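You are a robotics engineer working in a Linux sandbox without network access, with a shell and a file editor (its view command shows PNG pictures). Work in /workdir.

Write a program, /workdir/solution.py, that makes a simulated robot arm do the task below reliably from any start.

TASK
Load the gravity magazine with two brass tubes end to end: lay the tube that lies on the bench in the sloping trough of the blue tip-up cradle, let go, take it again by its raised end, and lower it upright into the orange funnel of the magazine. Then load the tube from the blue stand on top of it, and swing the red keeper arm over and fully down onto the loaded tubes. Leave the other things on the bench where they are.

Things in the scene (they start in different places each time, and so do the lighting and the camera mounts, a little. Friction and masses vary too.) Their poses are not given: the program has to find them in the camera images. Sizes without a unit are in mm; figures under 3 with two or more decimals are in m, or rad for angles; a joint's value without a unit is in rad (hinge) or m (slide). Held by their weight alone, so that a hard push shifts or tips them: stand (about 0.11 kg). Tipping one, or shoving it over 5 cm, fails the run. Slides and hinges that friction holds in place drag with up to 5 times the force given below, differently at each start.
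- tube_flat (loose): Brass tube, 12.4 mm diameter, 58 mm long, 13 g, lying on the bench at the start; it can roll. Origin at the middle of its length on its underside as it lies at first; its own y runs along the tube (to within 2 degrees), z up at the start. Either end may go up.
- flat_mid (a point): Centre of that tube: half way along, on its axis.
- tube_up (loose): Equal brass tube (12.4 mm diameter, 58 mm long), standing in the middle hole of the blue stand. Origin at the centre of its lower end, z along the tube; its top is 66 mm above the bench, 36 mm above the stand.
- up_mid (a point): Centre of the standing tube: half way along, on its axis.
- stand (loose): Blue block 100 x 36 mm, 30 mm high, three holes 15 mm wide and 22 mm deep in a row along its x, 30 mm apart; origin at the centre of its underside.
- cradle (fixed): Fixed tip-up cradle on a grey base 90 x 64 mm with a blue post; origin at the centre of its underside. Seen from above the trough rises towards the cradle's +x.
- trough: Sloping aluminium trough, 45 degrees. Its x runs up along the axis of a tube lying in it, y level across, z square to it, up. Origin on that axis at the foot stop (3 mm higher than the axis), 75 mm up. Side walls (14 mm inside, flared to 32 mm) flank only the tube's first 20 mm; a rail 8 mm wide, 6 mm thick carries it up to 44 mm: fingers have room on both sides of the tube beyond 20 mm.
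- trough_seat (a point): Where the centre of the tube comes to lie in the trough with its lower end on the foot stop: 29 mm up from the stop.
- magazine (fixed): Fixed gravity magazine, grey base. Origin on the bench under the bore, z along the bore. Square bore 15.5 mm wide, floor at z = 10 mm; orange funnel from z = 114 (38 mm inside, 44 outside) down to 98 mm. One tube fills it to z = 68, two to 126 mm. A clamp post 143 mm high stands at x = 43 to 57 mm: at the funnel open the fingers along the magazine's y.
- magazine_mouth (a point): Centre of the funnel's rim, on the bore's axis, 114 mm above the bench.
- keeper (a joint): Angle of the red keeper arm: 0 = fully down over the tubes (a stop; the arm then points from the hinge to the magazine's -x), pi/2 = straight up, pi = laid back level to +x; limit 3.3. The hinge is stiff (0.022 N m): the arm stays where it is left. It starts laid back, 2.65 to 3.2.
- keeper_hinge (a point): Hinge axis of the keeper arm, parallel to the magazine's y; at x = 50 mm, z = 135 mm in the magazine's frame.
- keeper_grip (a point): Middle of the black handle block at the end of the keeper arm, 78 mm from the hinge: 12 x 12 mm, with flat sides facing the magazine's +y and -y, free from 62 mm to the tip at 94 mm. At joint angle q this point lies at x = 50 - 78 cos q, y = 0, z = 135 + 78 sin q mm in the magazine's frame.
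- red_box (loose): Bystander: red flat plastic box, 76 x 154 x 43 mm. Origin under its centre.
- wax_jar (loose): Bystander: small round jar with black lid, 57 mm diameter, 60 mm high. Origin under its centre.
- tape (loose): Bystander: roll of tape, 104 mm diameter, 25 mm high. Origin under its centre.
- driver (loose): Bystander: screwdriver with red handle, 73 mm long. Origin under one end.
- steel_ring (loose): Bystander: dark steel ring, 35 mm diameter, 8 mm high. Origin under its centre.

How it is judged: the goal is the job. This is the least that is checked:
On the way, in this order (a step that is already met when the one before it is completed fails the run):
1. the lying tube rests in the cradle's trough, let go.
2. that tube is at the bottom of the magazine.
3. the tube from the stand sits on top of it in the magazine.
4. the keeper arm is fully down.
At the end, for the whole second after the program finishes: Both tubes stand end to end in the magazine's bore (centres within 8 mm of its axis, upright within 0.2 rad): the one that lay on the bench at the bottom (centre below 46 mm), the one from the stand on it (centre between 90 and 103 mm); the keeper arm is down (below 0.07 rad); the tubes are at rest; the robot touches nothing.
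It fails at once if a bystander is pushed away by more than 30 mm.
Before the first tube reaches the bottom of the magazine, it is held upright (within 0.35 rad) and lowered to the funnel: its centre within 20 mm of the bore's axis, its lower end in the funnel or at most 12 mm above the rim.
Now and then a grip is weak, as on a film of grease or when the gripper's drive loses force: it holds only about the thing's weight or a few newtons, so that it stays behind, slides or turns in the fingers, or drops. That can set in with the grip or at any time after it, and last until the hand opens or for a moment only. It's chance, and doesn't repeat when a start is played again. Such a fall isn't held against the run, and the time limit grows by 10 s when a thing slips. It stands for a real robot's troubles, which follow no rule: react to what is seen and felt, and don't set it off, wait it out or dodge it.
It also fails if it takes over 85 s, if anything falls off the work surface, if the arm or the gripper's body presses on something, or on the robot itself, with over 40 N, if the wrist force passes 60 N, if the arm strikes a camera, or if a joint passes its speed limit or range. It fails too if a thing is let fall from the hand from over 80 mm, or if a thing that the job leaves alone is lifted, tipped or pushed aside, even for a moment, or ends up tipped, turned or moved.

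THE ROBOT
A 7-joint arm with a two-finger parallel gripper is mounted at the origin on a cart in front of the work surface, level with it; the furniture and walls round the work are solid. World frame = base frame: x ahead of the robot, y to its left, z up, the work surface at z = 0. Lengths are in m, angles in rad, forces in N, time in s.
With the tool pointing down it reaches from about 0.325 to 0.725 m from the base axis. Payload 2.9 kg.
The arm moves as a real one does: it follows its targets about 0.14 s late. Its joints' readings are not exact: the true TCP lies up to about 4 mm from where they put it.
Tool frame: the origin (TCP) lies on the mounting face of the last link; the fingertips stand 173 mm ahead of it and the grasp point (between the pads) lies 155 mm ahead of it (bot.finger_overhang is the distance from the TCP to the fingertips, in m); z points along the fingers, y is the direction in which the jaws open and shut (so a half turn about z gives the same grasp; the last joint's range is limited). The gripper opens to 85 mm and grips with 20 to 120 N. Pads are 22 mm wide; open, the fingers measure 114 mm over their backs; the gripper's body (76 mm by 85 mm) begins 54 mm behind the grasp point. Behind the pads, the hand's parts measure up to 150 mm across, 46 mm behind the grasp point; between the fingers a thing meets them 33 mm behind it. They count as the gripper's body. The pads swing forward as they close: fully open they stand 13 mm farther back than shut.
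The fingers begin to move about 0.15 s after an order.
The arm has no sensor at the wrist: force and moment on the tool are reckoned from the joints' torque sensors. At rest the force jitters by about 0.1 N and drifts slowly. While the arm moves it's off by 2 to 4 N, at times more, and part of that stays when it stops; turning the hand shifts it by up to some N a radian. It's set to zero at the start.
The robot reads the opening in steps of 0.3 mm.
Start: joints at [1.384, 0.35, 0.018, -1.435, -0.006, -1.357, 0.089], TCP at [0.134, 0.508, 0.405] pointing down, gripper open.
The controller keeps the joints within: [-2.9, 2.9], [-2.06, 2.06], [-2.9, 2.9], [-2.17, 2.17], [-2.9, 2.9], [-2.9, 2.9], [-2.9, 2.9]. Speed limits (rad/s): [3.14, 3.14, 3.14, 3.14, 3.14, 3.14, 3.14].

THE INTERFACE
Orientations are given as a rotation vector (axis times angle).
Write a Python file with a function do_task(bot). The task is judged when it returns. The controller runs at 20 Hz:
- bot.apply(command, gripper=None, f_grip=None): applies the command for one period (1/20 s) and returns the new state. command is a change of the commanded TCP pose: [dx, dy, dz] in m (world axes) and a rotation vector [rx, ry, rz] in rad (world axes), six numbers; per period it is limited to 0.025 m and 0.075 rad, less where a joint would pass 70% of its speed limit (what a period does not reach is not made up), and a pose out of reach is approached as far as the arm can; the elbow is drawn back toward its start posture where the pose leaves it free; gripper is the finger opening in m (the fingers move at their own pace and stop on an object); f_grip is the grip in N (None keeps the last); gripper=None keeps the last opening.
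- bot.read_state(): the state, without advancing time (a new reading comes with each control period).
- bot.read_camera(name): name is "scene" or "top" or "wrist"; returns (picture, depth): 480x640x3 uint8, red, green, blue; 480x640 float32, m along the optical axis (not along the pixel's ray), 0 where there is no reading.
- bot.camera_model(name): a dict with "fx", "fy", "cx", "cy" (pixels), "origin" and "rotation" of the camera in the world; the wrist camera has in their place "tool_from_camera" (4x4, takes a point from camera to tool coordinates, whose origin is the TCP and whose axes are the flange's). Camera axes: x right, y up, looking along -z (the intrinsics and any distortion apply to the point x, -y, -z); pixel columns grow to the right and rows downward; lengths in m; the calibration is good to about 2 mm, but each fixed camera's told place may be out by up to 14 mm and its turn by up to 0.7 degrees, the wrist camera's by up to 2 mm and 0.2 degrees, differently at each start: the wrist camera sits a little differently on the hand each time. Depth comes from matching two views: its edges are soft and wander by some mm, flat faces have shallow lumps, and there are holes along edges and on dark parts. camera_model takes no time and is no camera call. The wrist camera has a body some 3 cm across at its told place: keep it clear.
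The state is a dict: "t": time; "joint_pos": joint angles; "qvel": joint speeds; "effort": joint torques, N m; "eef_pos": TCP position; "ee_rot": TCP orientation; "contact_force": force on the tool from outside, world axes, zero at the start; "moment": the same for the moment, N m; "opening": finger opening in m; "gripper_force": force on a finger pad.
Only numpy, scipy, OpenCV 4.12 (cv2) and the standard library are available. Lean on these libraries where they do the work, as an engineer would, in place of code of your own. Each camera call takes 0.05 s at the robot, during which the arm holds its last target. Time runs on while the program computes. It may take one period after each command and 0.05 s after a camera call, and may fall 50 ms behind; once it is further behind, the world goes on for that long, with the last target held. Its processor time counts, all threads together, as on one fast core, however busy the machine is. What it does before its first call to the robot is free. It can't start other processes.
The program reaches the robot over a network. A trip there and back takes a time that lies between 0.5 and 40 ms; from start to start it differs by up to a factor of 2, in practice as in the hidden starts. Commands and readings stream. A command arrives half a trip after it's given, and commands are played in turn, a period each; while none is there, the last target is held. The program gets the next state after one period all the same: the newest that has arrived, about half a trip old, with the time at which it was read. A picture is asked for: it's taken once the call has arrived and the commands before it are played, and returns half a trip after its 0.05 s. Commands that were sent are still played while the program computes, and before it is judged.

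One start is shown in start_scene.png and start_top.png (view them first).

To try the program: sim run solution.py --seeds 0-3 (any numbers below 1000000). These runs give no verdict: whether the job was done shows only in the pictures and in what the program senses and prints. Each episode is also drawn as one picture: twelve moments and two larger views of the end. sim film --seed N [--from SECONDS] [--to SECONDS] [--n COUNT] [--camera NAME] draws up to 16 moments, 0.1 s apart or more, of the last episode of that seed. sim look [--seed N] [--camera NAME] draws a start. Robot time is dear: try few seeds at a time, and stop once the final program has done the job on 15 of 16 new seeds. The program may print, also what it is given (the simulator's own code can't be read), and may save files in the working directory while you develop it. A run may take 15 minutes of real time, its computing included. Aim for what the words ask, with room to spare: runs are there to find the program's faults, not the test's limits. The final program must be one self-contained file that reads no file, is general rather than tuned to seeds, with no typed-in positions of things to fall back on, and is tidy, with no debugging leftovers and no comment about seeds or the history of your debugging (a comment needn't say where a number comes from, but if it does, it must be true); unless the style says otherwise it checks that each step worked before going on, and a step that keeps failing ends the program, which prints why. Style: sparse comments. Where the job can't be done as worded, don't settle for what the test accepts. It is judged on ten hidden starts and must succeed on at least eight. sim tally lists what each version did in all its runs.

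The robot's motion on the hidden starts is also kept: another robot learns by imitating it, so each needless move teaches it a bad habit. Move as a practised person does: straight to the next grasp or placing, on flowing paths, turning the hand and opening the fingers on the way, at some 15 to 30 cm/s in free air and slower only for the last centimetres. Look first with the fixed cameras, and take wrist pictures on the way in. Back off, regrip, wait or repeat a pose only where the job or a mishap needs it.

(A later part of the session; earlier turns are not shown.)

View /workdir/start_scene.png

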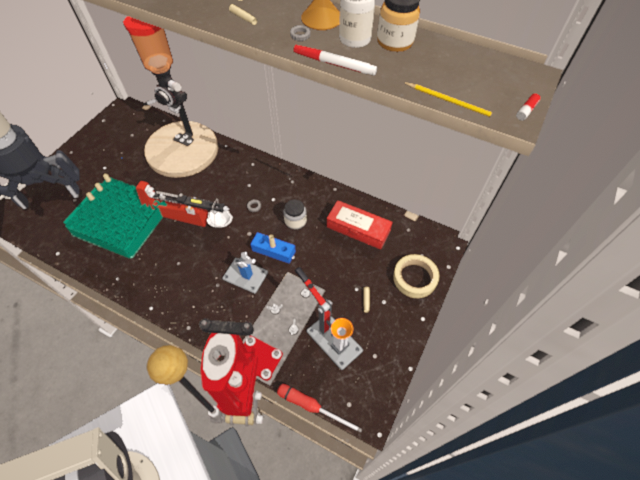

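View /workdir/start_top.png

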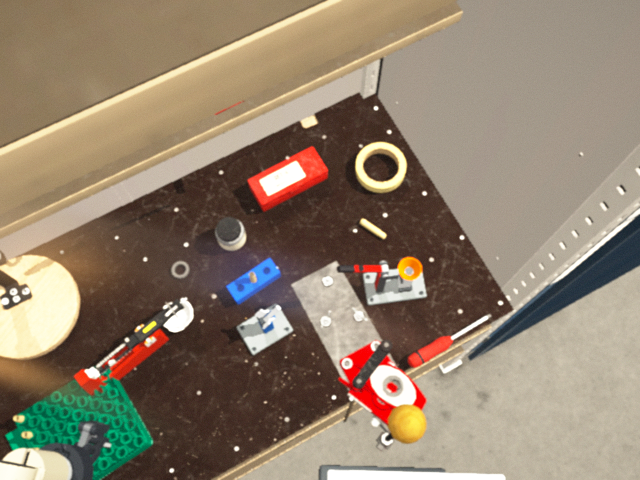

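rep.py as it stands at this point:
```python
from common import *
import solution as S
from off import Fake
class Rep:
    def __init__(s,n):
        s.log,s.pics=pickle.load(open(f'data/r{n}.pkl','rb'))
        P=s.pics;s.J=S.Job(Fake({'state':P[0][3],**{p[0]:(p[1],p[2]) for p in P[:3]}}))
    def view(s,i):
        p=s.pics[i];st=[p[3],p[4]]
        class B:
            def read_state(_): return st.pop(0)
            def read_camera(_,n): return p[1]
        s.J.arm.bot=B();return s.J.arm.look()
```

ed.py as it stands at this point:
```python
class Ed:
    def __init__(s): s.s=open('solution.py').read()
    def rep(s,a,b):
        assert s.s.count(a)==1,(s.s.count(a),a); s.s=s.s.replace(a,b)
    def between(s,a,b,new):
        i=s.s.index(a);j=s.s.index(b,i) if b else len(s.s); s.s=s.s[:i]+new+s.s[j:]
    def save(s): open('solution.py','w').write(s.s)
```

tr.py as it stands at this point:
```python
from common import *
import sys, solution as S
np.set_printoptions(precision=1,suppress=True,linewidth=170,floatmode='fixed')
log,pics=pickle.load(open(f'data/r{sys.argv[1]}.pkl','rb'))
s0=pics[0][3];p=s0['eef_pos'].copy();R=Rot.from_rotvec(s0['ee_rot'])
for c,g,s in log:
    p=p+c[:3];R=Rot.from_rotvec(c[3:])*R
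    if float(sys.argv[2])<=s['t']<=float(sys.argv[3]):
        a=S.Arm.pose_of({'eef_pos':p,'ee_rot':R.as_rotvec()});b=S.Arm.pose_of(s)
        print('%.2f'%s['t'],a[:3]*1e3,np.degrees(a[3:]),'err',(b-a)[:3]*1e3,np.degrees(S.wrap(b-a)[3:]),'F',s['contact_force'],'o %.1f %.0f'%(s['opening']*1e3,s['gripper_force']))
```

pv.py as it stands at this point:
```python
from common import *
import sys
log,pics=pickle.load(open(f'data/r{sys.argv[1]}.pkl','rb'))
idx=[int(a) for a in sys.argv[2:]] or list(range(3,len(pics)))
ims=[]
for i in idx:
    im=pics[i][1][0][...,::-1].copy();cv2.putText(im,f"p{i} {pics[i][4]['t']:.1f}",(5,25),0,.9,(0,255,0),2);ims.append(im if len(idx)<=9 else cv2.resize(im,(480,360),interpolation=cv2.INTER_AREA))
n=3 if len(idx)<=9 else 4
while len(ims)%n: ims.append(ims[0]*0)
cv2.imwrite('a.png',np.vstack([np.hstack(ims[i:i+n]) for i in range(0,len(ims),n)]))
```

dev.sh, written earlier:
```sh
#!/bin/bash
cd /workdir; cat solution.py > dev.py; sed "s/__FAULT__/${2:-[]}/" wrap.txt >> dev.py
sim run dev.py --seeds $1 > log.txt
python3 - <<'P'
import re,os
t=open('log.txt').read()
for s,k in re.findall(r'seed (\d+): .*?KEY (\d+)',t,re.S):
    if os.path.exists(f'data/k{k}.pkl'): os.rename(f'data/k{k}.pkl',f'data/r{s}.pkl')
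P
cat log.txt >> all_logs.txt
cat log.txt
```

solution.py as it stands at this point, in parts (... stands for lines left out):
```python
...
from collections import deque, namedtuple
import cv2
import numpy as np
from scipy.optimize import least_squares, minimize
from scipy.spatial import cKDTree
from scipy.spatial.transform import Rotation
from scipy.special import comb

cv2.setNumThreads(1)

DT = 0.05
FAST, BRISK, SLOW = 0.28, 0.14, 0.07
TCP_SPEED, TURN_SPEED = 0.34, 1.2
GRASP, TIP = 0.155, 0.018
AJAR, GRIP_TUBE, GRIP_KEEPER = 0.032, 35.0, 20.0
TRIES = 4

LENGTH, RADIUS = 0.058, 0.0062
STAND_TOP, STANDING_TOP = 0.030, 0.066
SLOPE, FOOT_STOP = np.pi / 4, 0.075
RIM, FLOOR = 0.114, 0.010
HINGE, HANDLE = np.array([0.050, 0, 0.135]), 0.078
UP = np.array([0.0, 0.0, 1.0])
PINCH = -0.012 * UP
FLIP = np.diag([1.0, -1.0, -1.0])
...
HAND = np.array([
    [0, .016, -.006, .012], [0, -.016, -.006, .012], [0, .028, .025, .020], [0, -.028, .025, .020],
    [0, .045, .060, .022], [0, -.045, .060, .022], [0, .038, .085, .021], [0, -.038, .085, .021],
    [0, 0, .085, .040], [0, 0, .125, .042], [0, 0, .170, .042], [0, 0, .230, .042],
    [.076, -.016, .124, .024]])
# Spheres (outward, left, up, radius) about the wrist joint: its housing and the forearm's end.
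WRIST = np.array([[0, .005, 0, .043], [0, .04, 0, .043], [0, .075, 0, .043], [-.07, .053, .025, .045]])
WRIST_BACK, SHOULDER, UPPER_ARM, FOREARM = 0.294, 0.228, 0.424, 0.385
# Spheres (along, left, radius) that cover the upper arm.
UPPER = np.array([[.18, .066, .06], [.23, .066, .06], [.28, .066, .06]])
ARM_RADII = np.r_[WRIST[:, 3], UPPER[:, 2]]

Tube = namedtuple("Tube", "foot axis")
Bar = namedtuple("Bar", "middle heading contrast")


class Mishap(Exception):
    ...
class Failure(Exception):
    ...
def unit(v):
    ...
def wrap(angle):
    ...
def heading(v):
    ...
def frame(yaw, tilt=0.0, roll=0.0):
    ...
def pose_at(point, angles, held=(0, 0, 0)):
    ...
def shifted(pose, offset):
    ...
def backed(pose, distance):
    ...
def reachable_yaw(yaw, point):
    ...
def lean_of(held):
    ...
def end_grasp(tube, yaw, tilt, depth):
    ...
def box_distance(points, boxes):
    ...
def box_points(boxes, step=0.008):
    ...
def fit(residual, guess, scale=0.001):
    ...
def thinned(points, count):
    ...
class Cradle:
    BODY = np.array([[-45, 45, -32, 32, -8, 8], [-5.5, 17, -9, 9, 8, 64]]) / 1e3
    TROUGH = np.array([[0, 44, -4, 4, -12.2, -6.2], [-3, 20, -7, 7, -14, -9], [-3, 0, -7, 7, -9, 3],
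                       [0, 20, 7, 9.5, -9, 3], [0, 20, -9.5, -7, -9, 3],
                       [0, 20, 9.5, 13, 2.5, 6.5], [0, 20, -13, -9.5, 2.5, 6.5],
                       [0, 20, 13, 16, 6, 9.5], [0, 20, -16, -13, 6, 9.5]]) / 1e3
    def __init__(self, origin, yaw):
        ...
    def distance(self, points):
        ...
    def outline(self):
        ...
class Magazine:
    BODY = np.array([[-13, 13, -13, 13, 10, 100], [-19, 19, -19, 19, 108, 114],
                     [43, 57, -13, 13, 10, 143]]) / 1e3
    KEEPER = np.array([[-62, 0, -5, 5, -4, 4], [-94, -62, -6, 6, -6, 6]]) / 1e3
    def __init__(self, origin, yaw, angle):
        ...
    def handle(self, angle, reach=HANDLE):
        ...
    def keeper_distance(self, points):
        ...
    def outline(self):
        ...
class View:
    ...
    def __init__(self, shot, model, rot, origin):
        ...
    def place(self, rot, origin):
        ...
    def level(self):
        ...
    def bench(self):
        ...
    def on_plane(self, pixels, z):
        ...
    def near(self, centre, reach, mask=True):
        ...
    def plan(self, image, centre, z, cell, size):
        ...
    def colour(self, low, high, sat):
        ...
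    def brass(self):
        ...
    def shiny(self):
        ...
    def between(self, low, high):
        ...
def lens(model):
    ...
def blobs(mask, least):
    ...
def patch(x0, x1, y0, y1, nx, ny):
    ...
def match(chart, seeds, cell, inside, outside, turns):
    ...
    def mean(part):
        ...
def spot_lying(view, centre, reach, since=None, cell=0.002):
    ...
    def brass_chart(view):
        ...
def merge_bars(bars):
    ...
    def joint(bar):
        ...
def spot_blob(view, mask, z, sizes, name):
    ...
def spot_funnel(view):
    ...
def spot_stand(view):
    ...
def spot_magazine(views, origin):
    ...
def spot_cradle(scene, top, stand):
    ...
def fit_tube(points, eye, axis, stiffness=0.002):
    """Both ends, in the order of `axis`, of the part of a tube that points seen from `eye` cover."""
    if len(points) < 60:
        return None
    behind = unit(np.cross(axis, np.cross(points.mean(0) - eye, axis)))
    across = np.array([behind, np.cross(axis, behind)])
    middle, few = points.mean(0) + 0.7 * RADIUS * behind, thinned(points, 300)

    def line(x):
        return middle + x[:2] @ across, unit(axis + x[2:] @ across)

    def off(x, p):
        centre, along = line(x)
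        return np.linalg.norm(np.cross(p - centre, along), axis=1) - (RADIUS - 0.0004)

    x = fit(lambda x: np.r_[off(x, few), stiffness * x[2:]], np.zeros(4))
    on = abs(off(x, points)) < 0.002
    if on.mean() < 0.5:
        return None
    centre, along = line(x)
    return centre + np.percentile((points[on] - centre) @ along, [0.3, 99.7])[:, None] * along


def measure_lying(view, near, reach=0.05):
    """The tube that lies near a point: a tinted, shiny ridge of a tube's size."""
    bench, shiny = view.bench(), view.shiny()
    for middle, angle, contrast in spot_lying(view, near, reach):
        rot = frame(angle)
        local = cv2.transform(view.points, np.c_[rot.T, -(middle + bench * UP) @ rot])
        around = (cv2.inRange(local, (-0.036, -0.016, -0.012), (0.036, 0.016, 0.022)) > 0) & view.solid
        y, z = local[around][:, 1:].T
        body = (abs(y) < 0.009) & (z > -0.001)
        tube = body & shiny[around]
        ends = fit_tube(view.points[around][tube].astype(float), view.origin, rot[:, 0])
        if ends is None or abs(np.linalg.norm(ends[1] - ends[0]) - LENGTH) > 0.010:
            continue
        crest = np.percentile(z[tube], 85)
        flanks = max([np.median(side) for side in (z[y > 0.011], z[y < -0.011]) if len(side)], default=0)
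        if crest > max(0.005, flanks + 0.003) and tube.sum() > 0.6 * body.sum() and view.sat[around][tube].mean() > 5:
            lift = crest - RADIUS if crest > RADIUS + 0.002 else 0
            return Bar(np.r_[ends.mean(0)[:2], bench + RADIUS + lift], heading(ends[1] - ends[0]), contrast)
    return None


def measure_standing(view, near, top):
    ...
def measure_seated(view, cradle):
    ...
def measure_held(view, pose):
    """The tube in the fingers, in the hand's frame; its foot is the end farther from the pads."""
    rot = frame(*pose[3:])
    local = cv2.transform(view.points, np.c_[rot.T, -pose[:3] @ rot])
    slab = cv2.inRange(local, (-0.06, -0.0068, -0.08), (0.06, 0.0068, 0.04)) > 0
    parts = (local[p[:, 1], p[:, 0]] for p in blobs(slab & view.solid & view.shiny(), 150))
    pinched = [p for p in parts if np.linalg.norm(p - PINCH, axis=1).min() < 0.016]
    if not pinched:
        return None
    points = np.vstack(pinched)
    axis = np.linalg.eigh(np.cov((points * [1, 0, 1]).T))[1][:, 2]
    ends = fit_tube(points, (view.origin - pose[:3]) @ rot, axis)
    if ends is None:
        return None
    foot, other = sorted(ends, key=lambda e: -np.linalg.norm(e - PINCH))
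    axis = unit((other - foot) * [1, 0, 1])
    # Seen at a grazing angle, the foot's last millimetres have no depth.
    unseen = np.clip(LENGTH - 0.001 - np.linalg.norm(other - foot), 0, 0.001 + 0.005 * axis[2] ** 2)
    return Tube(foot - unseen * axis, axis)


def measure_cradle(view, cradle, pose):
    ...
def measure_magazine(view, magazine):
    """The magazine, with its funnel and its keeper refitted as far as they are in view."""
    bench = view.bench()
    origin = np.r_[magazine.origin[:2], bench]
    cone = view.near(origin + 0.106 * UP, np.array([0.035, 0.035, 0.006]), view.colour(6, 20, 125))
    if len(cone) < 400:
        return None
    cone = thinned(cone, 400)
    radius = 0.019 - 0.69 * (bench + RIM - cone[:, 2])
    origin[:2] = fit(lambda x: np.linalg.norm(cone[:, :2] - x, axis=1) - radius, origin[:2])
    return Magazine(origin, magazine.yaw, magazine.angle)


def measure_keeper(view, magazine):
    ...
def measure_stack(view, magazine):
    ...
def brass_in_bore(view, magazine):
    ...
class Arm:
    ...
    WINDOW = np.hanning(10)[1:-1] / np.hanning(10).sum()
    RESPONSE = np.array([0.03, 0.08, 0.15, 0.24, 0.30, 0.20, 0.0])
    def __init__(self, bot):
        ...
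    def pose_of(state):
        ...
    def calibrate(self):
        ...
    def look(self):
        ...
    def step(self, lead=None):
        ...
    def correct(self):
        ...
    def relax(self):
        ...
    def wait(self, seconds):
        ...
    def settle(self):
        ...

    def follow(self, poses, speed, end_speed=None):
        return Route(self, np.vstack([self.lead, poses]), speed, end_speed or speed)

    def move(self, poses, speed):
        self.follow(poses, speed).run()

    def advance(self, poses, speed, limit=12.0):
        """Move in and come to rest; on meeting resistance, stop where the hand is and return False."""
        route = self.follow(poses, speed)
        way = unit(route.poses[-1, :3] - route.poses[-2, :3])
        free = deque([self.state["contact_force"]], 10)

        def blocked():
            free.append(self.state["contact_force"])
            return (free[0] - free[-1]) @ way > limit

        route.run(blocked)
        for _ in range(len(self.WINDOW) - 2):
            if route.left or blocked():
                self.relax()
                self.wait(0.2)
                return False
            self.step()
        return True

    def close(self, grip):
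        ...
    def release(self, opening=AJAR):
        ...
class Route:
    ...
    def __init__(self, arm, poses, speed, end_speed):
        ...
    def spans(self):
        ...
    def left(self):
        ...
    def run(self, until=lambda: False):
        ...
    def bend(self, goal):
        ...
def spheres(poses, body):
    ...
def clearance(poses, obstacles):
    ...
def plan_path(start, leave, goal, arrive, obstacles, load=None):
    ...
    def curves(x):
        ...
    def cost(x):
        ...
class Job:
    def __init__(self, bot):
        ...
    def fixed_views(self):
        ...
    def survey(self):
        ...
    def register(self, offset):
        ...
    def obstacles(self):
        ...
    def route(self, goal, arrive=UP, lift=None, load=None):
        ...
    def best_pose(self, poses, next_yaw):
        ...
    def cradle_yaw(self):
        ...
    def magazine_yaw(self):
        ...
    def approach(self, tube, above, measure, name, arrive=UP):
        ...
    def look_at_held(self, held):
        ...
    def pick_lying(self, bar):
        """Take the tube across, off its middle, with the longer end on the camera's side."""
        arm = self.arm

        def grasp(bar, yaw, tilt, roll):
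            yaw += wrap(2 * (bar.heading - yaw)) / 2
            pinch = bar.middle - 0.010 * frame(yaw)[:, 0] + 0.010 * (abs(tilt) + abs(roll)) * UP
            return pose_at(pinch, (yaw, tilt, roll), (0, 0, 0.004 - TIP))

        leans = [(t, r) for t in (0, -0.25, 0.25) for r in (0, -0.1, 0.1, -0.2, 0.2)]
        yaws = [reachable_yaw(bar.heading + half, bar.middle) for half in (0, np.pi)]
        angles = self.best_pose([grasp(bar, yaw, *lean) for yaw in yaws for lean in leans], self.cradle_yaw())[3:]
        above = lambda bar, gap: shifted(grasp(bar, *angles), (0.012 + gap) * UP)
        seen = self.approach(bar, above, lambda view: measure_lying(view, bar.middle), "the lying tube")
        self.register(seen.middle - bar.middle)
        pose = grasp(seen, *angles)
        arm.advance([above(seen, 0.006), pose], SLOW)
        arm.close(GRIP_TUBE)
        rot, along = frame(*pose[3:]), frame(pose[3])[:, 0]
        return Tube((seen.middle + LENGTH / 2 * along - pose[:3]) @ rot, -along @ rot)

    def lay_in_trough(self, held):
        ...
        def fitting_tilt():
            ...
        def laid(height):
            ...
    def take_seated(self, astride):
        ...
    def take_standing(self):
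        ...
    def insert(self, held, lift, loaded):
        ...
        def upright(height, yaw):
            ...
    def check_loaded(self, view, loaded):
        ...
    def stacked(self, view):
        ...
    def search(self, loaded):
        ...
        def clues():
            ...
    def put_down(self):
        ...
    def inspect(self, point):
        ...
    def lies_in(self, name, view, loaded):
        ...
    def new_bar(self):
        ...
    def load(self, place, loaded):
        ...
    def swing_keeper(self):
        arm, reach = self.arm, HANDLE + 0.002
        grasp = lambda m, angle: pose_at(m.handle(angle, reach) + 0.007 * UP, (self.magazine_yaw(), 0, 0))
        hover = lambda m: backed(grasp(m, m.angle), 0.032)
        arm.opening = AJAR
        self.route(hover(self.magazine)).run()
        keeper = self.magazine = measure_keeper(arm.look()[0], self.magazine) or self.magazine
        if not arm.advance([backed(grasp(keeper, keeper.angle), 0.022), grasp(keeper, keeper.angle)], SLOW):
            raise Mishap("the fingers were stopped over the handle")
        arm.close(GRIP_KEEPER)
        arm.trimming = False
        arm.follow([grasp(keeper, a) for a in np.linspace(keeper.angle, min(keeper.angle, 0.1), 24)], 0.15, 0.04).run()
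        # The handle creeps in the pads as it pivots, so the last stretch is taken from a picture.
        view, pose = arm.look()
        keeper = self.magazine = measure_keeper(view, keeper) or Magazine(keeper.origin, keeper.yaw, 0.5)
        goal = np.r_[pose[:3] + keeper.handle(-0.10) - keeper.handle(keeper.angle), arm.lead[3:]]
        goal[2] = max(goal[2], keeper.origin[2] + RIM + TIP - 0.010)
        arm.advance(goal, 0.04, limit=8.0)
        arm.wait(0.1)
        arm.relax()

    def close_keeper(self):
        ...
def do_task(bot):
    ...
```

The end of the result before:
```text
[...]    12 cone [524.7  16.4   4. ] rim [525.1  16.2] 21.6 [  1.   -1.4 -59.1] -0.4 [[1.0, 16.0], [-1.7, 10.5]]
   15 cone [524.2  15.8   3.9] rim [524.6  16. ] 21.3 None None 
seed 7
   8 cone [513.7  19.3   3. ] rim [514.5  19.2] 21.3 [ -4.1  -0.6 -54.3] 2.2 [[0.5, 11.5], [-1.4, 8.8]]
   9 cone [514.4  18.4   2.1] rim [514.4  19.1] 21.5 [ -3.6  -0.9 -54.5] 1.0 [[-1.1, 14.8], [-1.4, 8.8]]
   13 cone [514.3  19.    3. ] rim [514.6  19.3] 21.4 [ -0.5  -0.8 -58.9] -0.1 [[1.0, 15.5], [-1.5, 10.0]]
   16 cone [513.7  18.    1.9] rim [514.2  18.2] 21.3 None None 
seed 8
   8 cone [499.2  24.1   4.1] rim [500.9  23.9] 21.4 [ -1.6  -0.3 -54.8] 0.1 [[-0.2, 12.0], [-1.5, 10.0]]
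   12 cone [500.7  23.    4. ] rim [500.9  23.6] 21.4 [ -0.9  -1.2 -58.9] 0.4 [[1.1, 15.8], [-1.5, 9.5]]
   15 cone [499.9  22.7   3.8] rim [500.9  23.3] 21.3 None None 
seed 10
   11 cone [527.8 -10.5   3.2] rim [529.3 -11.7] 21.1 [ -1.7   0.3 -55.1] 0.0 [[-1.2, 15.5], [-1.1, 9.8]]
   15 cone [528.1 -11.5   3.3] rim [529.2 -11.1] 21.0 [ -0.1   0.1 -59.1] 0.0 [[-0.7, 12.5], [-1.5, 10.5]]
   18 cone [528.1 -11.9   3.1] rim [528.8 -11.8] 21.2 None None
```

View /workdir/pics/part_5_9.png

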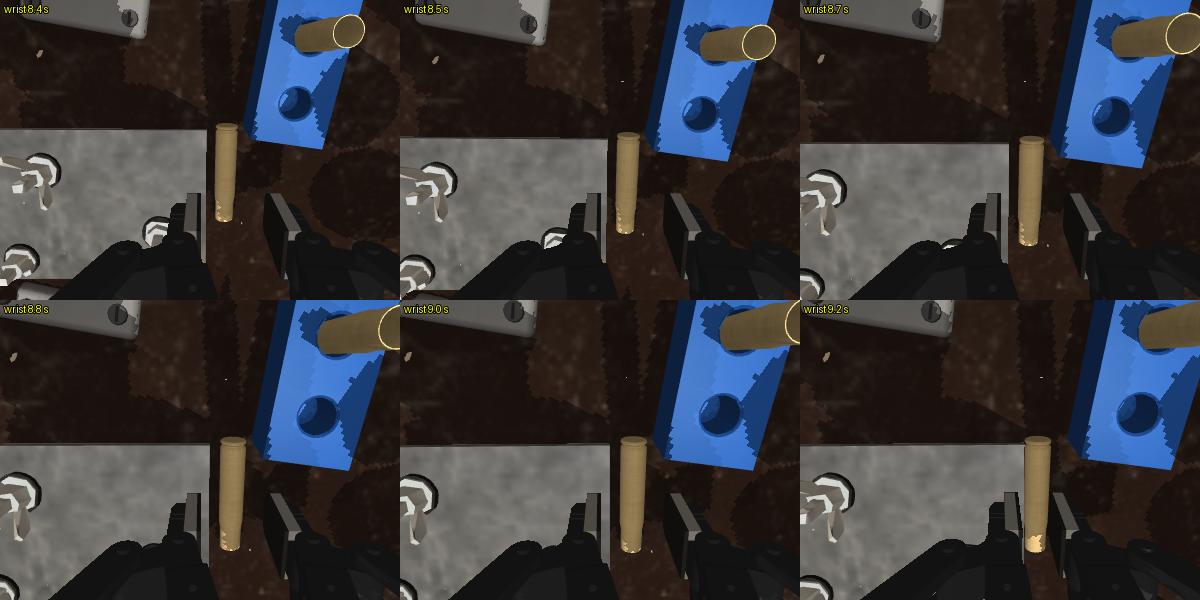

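```bash
cd /workdir; python3 - <<'E'
from rep import *
for n,i in ((0,12),(3,10),(4,11),(5,12),(6,12),(7,13),(8,12),(10,15),(7,8),(8,8),(5,8),(10,11)):
  r=Rep(n);v,p=r.view(i);m=S.measure_magazine(v,r.J.magazine);m=S.measure_magazine(v,m)
  c=v.near(m.origin+.106*S.UP,np.array([.035,.035,.006]),v.colour(6,20,125))-m.origin
  f=lambda x:np.linalg.norm(c[:,:2]-x[:2],axis=1)-(x[2]+x[3]*(c[:,2]-.106))
  f2=lambda x:c[:,2]-.106-(np.linalg.norm(c[:,:2]-x[:2],axis=1)-x[2])/x[3]
  x=S.fit(f,[0,0,.0135,.69]);print(n,i,len(c),(m.origin*1e3).round(1),(x[:3]*1e3).round(2),x[3].round(2),np.std(f(x)).round(5))
E
```

```text
0 12 2143 [514.   -9.2   3.3] [ 0.05  0.01 13.81] 0.69 0.00062
3 10 3360 [489.8 -11.1   3.4] [-0.09  0.24 14.11] 0.69 0.00071
4 11 2364 [528.1   1.8   2.4] [ 0.04  0.06 14.12] 0.68 0.00061
5 12 2636 [500.2  14.6   3.2] [ 0.24  0.18 14.36] 0.67 0.0006
6 12 1836 [524.7  16.4   4. ] [ 0.28 -0.61 14.28] 0.72 0.00066
7 13 2667 [514.3  19.    3. ] [ 0.    0.07 13.99] 0.71 0.00069
8 12 2984 [500.7  23.    4. ] [-0.12  0.34 14.57] 0.7 0.00068
10 15 1857 [528.1 -11.5   3.3] [ 0.62 -0.05 14.26] 0.71 0.00059
7 8 1669 [513.7  19.3   3. ] [ 0.41 -0.35 14.16] 0.69 0.00057
8 8 1305 [499.2  24.1   4.1] [ 1.33 -0.52 14.66] 0.67 0.00056
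5 8 1386 [499.1  15.1   3.1] [ 0.63 -0.27 14.01] 0.71 0.0007
10 11 889 [527.8 -10.5   3.2] [ 0.51 -0.71 14.14] 0.69 0.0005
```

```bash
cd /workdir; python3 - <<'E'
from ed import Ed
e=Ed()
e.rep("radius = 0.019 - 0.69","radius = 0.0197 - 0.69")
e.rep("return Tube(foot - unseen * axis, axis)","return Tube(foot * [1, 0, 1] - unseen * axis, axis)")
e.rep("[[.18, .066, .06], [.23, .066, .06], [.28, .066, .06]]","[[.18, .066, .055], [.23, .066, .055], [.28, .066, .055]]")
e.rep("AJAR, GRIP_TUBE, GRIP_KEEPER = 0.032, 35.0, 20.0","AJAR, GRIP_TUBE, GRIP_KEEPER = 0.032, 25.0, 20.0")
e.rep("speed, limit=12.0)","speed, limit=9.0)")
e.rep("arm.advance(goal, 0.04, limit=8.0)","arm.advance(goal, 0.04)")
e.rep("(-0.036, -0.016, -0.012), (0.036, 0.016, 0.022)","(-0.036, -0.024, -0.012), (0.036, 0.024, 0.022)")
e.rep("        y, z = local[around][:, 1:].T","        x, y, z = local[around].T")
e.between("        flanks = max(","    return None\n\n\ndef measure_standing",'''        beside = [z[(abs(x) < 0.022) & (abs(y - side) < 0.006)] for side in (-0.017, 0.017)]
        ground = max([np.percentile(side, 75) for side in beside if len(side)], default=-RADIUS)
        if crest > max(0.005, ground + 0.002) and tube.sum() > 0.6 * body.sum() and view.sat[around][tube].mean() > 5:
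            # The tube counts as lying higher if it, or the ground under a finger, is raised.
            lift = max(crest - RADIUS, min(ground + RADIUS, 0.004))
            lift = lift - 0.0005 if lift > 0.002 else 0
            return Bar(np.r_[ends.mean(0)[:2], bench + RADIUS + lift], heading(ends[1] - ends[0]), contrast)
''')
e.rep('''        arm.advance([above(seen, 0.006), pose], SLOW)
''','''        if not arm.advance([above(seen, 0.006), pose], SLOW):
            arm.move(shifted(arm.lead, 0.003 * UP), SLOW)
            arm.settle()
''')
e.save()
E
python3 - <<'E'
from rep import *
for n in (0,1,2,3,4,5,6,7,8,9,10):
  r=Rep(n);J=r.J
  for i in range(3,len(r.pics)):
    if r.pics[i][0]!='wrist': continue
    v,p=r.view(i);l=S.measure_lying(v,J.bars[0].middle if i<5 else p[:3],.05 if i<5 else .13)
    if l: print(n,i,l.middle,round((l.middle[2]-v.bench())*1e3-6.2,1),end=' | ')
  print()
E
cat > sm.sh <<'E'
#!/bin/bash
grep -E 'seed [0-9]+: |peaks|MISHAP|False|Stopped|Both|Traceback|Error|search|inspect|put_down|injected|swing_keeper|: None' log.txt | grep -v -e 'stack: None' | cut -c1-170
E
chmod +x sm.sh; ./dev.sh 11-18 >/dev/null; ./sm.sh
```

```text
0 4 [0.6191 0.0896 0.0099] 0.0 | 
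1 3 [0.5833 0.0819 0.0093] 0.0 | 
2 3 [0.6266 0.0951 0.0085] 0.0 | 2 4 [0.626  0.0977 0.0094] 0.0 | 
3 3 [0.5907 0.0954 0.0097] 0.0 | 
4 4 [0.626  0.1098 0.0081] 0.0 | 
5 3 [0.6109 0.0974 0.0092] 0.0 | 5 4 [0.6103 0.0969 0.0091] 0.0 | 
6 3 [0.5992 0.0831 0.0104] 0.0 | 6 4 [0.5992 0.0829 0.0103] 0.0 | 
7 3 [0.6257 0.104  0.0097] 0.0 | 7 4 [0.6258 0.1034 0.0098] 0.0 | 
8 3 [0.5905 0.0905 0.0091] 0.0 | 8 4 [0.5895 0.0921 0.0096] 0.0 | 
9 3 [0.5857 0.1037 0.0092] 0.0 | 9 4 [0.5857 0.103  0.0091] 0.0 | 9 6 [0.5163 0.2263 0.0125] 3.5 | 
10 3 [0.5834 0.1008 0.0094] 0.0 | 10 4 [0.5833 0.1011 0.0094] 0.0 | 10 6 [0.5269 0.2326 0.0092] 0.0 | 10 7 [0.5268 0.2325 0.0092] 0.0 | 
seed 11: ran (26.22 s, 0.31 s of it while the program computed)
  peaks (forces smoothed over 0.04 s; joint_speed as a share of its limit): {'wrist_N': 16.71, 'joint_speed': 0.53}
       5.97 p5 cradle: None
    19.38 swing_keeper
    Both tubes are loaded and the keeper is down.
seed 12: ran (26.34 s, 0.27 s of it while the program computed)
  peaks (forces smoothed over 0.04 s; joint_speed as a share of its limit): {'wrist_N': 16.45, 'joint_speed': 0.45}
    19.25 swing_keeper
    Both tubes are loaded and the keeper is down.
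seed 13: ran (31.16 s, 0.24 s of it while the program computed)
  peaks (forces smoothed over 0.04 s; joint_speed as a share of its limit): {'wrist_N': 18.02, 'joint_speed': 0.44}
      12.14-13.04 advance False err [-0.6  1.5 -4.4] dF [3.6 1.1 0.9] trim [-2.3  0.2  0.3] open 11.1
      14.19-15.14 advance False err [-2.3 -0.9 -6. ] dF [ 1.3  1.1 -2.2] trim [-1.7  0.4  0.5] open 11.1
    24.07 swing_keeper
    Both tubes are loaded and the keeper is down.
seed 14: ran (26.69 s, 0.22 s of it while the program computed)
  peaks (forces smoothed over 0.04 s; joint_speed as a share of its limit): {'wrist_N': 17.2, 'joint_speed': 0.45}
    19.48 swing_keeper
    Both tubes are loaded and the keeper is down.
seed 15: ran (30.97 s, 0.31 s of it while the program computed)
  peaks (forces smoothed over 0.04 s; joint_speed as a share of its limit): {'wrist_N': 21.86, 'joint_speed': 0.45}
       6.03 p5 cradle: None
      14.69 p10 standing: None
      14.95 p11 standing: None
      15.51 p12 standing: None
      15.51 MISHAP the tube in the stand is not in sight
    15.51 search
      16.72 p13 standing: None
      16.72 p13 lying: None
    16.82 inspect
      18.97 p18 standing: None
    23.88 swing_keeper
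    Both tubes are loaded and the keeper is down.
seed 16: ran (27.18 s, 0.14 s of it while the program computed)
  peaks (forces smoothed over 0.04 s; joint_speed as a share of its limit): {'wrist_N': 17.82, 'joint_speed': 0.52}
      14.66 p10 standing: None
    20.04 swing_keeper
    Both tubes are loaded and the keeper is down.
seed 17: ran (26.27 s, 0.2 s of it while the program computed)
  peaks (forces smoothed over 0.04 s; joint_speed as a share of its limit): {'wrist_N': 16.18, 'joint_speed': 0.45}
    19.30 swing_keeper
    Both tubes are loaded and the keeper is down.
seed 18: ran (26.21 s, 0.19 s of it while the program computed)
  peaks (forces smoothed over 0.04 s; joint_speed as a share of its limit): {'wrist_N': 20.93, 'joint_speed': 0.43}
    18.99 swing_keeper
    Both tubes are loaded and the keeper is down.
```

```bash
cd /workdir; awk '/^seed 13:/,/^seed 14:/' log.txt | sed -n 17,32p | cut -c1-170; awk '/^seed 15:/,/^seed 16:/' log.txt | sed -n 26,60p| cut -c1-170; python3 tr.py 13 12.5 13.0 | cut -c1-150;python3 tr.py 13 14.6 15.1 | cut -c1-150;python3 tr.py 13 16.5 17.4 | cut -c1-150; python3 pv.py 13 7 8 9; cp a.png b.png; python3 - <<'E'
from rep import *
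ims=[]
for n,i in ((15,10),(15,11),(15,12),(15,13),(15,18),(16,10)):
    r=Rep(n);v,_=r.view(i);im=v.rgb[...,::-1].copy();m=v.shiny()&v.between(0,.1);im[m&(np.indices(m.shape).sum(0)%6==0)]=(255,0,255);ims.append(im)
cv2.imwrite('a.png',np.vstack([np.hstack(ims[i:i+3]) for i in (0,3)]+[cv2.imread('b.png')]))
E
```

View /workdir/a.png

```text
       8.84 p7 seated: Tube [395.2 312.6  77.4] [ 46.  -53.7  70.7]
       9.79-10.14 close None err [-0.8  0.6  0.4] dF [-1.7 -0.6  0.3] trim [-2.   1.7  0.2] open 11.1
    10.14 insert
      12.14 p8 held: Tube [ -4.   -0.  -55.7] [ 4.2  0.  99.9]
      12.14 p8 magazine: Mag [506.9 -15.4   2.4] 112.0 q=3.142
      12.14-13.04 advance False err [-0.6  1.5 -4.4] dF [3.6 1.1 0.9] trim [-2.3  0.2  0.3] open 11.1
      14.19 p9 held: Tube [ -1.7  -0.  -53.8] [ -0.4   0.  100. ]
      14.19 p9 magazine: Mag [507.4 -15.5   2.4] 112.0 q=3.142
      14.19-15.14 advance False err [-2.3 -0.9 -6. ] dF [ 1.3  1.1 -2.2] trim [-1.7  0.4  0.5] open 11.1
      16.30 p10 held: Tube [ -1.3  -0.  -53.8] [ -1.   0. 100.]
      16.30 p10 magazine: Mag [507.5 -15.7   2.5] 112.0 q=3.142
      16.30-17.25 advance True err [-0.3  0.3  3.1] dF [0.3 1.3 0.6] trim [-1.6 -0.2  0.6] open 11.1
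      17.25-17.45 release None err [ 0.1 -0.3  1.3] dF [-0.3  0.4  0.4] trim [-1.6 -0.2  0.2] open 17.0
      17.75 p11 keeper: Mag [507.5 -15.7   2.5] 114.8 q=3.056
      17.75 p11 stack: None
    17.75 take_standing
    13.23 take_standing
      14.69 p10 standing: None
      14.95 p11 standing: None
      15.51 p12 standing: None
      15.51 MISHAP the tube in the stand is not in sight
    Tube 2: the tube in the stand is not in sight.
    15.51 search
      15.81-15.81 release None err [-1.  -1.  -0.5] dF [0. 0. 0.] trim [-2.4  0.4 -0.9] open 32.1
      16.72 p13 standing: None
      16.72 p13 lying: None
    16.82 inspect
      18.05 p16 standing: Tube [515.3 308.8  10.9] [  0.   0. 100.]
    18.05 take_standing
      18.71 p17 standing: Tube [512.9 313.8  11. ] [  0.   0. 100.]
      18.97 p18 standing: None
      18.97-19.77 advance True err [-1.4  0.4  2.7] dF [0.7 1.3 0. ] trim [-1.  -1.8 -0.8] open 32.1
      19.77-20.17 close None err [ 0.9 -2.3 -0.1] dF [-0.1  0.6  0.1] trim [-0.9 -1.3 -0.8] open 11.1
    20.17 insert
      22.27 p19 held: Tube [ -3.1  -0.  -59.1] [  0.2   0.  100. ]
      22.27 p19 magazine: Mag [516.8  15.2   2.9] 98.5 q=2.963
      22.27-23.32 advance True err [-0.3  0.4  1.7] dF [-0.7  0.8  0.5] trim [-1.6 -0.1 -0.7] open 11.1
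      23.32-23.57 release None err [ 0.2 -0.4 -0.2] dF [-0.2 -0.3 -0.5] trim [-1.6  0.  -0.6] open 23.0
      23.88 p20 keeper: Mag [516.8  15.2   2.9] 98.2 q=2.972
      23.88 p20 stack: 0.12420231057330966
    23.88 close_keeper
    23.88 swing_keeper
      24.70 p21 keeper: Mag [516.8  15.2   2.9] 98.4 q=2.958
      24.70-25.45 advance True err [-0.5 -1.3  2.6] dF [ 0.7 -2.1  0.5] trim [-2.4 -0.5 -1.4] open 32.1
      25.45-25.85 close None err [ 0.3 -1.  -0.5] dF [ 2.2  0.1 -0.4] trim [-2.2  0.4 -1.3] open 11.4
      27.51 p22 keeper: Mag [516.8  15.2   2.9] 98.4 q=0.731
      27.51-28.51 advance True err [ 0.2 -1.3  2.4] dF [ 1.8  0.3 -3.7] trim [-2.2  0.4 -1.3] open 11.4
      28.61-28.86 release None err [-2.5  0.2 -1.9] dF [-2.8  1.4 -9.1] trim [-2.2  0.4 -1.3] open 23.6
      29.62 p23 keeper: Mag [516.8  15.2   2.9] 98.4 q=-0.001
    Both tubes are loaded and the keeper is down.
    KEY 19734
12.54 [503.9 -15.1 166.4] [112.0  -2.1   0.3] err [ 3.4  2.2 11.3] [ 0.5  1.0 -0.6] F [ 1.1 -0.6  1.4] o 11.4 17
12.59 [503.8 -15.3 162.8] [112.0  -2.3   0.3] err [ 3.0  1.8 11.0] [ 0.5  0.8 -0.6] F [ 2.0 -1.0  1.3] o 11.4 17
12.64 [503.7 -15.4 159.3] [111.9  -2.3   0.3] err [ 2.7  1.2 10.7] [ 0.4  0.6 -0.6] F [ 2.6 -1.7  0.8] o 11.4 17
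12.69 [503.7 -15.5 155.8] [111.9  -2.4   0.4] err [ 2.4  0.3 10.5] [ 0.3  0.4 -0.5] F [ 2.1 -1.7  1.4] o 11.4 17
12.74 [503.7 -15.3 152.3] [111.9  -2.4   0.4] err [ 2.1 -0.9 10.3] [ 0.2  0.3 -0.5] F [ 1.8 -1.1  1.0] o 11.4 17
12.79 [503.8 -15.0 148.9] [111.9  -2.4   0.4] err [ 1.9 -2.2 10.1] [ 0.0  0.2 -0.5] F [ 1.2 -1.2  2.2] o 11.4 17
12.84 [503.9 -14.7 145.6] [111.9  -2.5   0.4] err [ 2.1 -3.3 10.0] [-0.1  0.2 -0.5] F [ 1.4 -1.1 11.1] o 11.1 27
12.89 [503.6 -18.5 156.0] [111.7  -2.3   0.4] err [ 2.7  0.2 -3.5] [-0.0  0.0 -0.5] F [ 3.5 -0.7  2.9] o 11.1 26
12.94 [503.6 -18.3 156.1] [111.7  -2.4   0.4] err [ 2.5  0.3 -5.2] [ 0.0 -0.0 -0.5] F [ 3.2 -0.6  0.9] o 11.1 26
12.99 [503.6 -18.0 155.8] [111.7  -2.3   0.4] err [ 2.5  0.3 -4.2] [ 0.1  0.0 -0.5] F [ 3.8 -1.5  4.0] o 11.1 26
14.64 [504.8 -12.5 163.5] [112.0   0.1   0.5] err [ 1.9 -1.5 10.3] [-0.1 -0.9 -0.5] F [ 3.3 -1.8 -0.9] o 11.1 26
14.69 [504.8 -12.4 160.0] [112.0   0.1   0.5] err [ 1.9 -0.5 10.2] [-0.0 -0.6 -0.5] F [ 3.0 -2.2 -0.9] o 11.1 26
14.74 [504.8 -12.6 156.5] [112.0   0.2   0.5] err [ 1.9  0.8 10.1] [ 0.2 -0.4 -0.4] F [ 2.7 -3.4  0.1] o 11.1 26
14.79 [504.8 -12.9 153.0] [112.0   0.2   0.5] err [ 1.9  2.7 10.0] [ 0.4 -0.2 -0.4] F [ 2.3 -3.3  1.1] o 11.1 26
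14.84 [504.8 -13.2 149.5] [111.9   0.2   0.5] err [ 1.8  4.5 10.0] [ 0.6 -0.1 -0.4] F [ 1.4 -3.4  3.6] o 11.1 26
14.89 [504.8 -13.5 146.1] [111.9   0.2   0.5] err [ 1.9  3.0 10.4] [ 0.6  0.1 -0.3] F [ 1.2 -3.7  2.3] o 11.1 26
14.94 [504.8 -13.8 143.2] [111.9   0.2   0.4] err [ 2.6  1.0 11.7] [ 0.3  0.1 -0.4] F [-1.0  1.6 20.3] o 11.1 27
14.99 [505.3 -12.9 154.9] [112.0   0.3   0.4] err [ 2.1 -1.5 -4.8] [-0.0  0.1 -0.5] F [ 1.6 -0.9 -0.6] o 11.1 26
15.04 [505.2 -12.9 155.3] [112.0   0.3   0.4] err [ 0.9 -3.0 -7.0] [-0.2  0.0 -0.3] F [ 1.0 -1.2 -1.7] o 11.1 26
15.09 [505.3 -12.6 155.2] [112.0   0.3   0.4] err [ 0.8 -2.3 -6.1] [-0.1  0.0 -0.2] F [ 1.8 -1.9  1.9] o 11.1 26
16.50 [505.4 -13.6 179.0] [111.9   0.2   0.3] err [ 2.6 -0.6 11.5] [ 0.2  0.2 -0.6] F [ 2.5 -0.9  1.5] o 11.1 26
16.55 [505.2 -13.6 175.5] [111.8   0.3   0.3] err [ 2.6 -0.6 11.1] [ 0.2  0.1 -0.5] F [ 2.0 -1.7  1.4] o 11.1 26
16.60 [505.1 -13.6 172.1] [111.8   0.3   0.4] err [ 2.5 -0.6 10.9] [ 0.2  0.0 -0.5] F [ 2.4 -1.1  1.6] o 11.1 26
16.65 [504.9 -13.6 168.6] [111.8   0.4   0.4] err [ 2.4 -0.5 10.6] [ 0.2  0.0 -0.5] F [ 3.2 -1.0  2.0] o 11.1 26
16.70 [504.9 -13.5 165.1] [111.8   0.4   0.4] err [ 2.2 -0.3 10.4] [ 0.2 -0.0 -0.5] F [ 3.6 -1.4  1.6] o 11.1 26
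16.75 [504.8 -13.6 161.6] [111.8   0.4   0.4] err [ 2.1 -0.2 10.3] [ 0.1 -0.0 -0.5] F [ 3.3 -1.4  1.8] o 11.1 26
16.80 [504.8 -13.6 158.1] [111.8   0.4   0.4] err [ 2.0  0.0 10.1] [ 0.1 -0.0 -0.5] F [ 2.9 -0.3  1.3] o 11.1 26
16.85 [504.8 -13.6 154.6] [111.8   0.4   0.4] err [ 1.9  0.2 10.0] [ 0.1 -0.1 -0.4] F [ 2.1 -0.7  1.4] o 11.1 26
16.90 [504.8 -13.7 151.1] [111.8   0.5   0.4] err [1.8 0.2 9.9] [ 0.1 -0.1 -0.4] F [ 2.5 -0.9  1.6] o 11.1 26
16.95 [504.9 -13.8 147.6] [111.9   0.5   0.4] err [1.7 0.3 9.8] [ 0.1 -0.1 -0.4] F [ 3.3 -1.2  1.6] o 11.1 26
17.00 [504.9 -13.9 144.5] [111.9   0.5   0.4] err [1.6 0.3 9.4] [ 0.1 -0.1 -0.4] F [ 2.7 -1.8  1.7] o 11.1 26
17.05 [504.9 -13.9 141.9] [111.9   0.5   0.4] err [1.6 0.4 8.5] [ 0.0 -0.1 -0.4] F [ 3.1 -1.5  0.8] o 11.1 26
17.10 [505.0 -14.0 140.0] [111.9   0.5   0.4] err [1.5 0.4 7.2] [ 0.0 -0.1 -0.4] F [ 3.1 -1.3  0.4] o 11.1 26
17.15 [505.0 -14.1 138.9] [111.9   0.6   0.4] err [1.5 0.4 5.5] [ 0.0 -0.1 -0.4] F [ 2.6 -1.1  0.7] o 11.1 26
17.20 [505.1 -14.1 138.4] [111.9   0.6   0.4] err [1.4 0.4 3.8] [ 0.0 -0.1 -0.4] F [ 2.3 -0.8  1.6] o 11.1 26
17.25 [505.1 -14.1 138.3] [111.9   0.6   0.4] err [1.4 0.4 2.4] [-0.0 -0.1 -0.4] F [ 1.9 -0.5  1.1] o 11.1 26
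17.30 [505.2 -14.2 138.2] [111.9   0.6   0.4] err [1.4 0.4 1.5] [-0.0 -0.1 -0.4] F [ 1.8 -0.3  0.9] o 11.1 26
17.35 [505.2 -14.2 138.2] [111.9   0.6   0.4] err [1.5 0.4 1.0] [-0.0 -0.1 -0.4] F [ 1.9 -0.0  1.3] o 11.1 26
17.40 [505.2 -14.2 138.1] [112.0   0.6   0.4] err [1.6 0.2 0.8] [-0.0 -0.0 -0.4] F [ 1.5 -0.1  1.3] o 11.1 26
```

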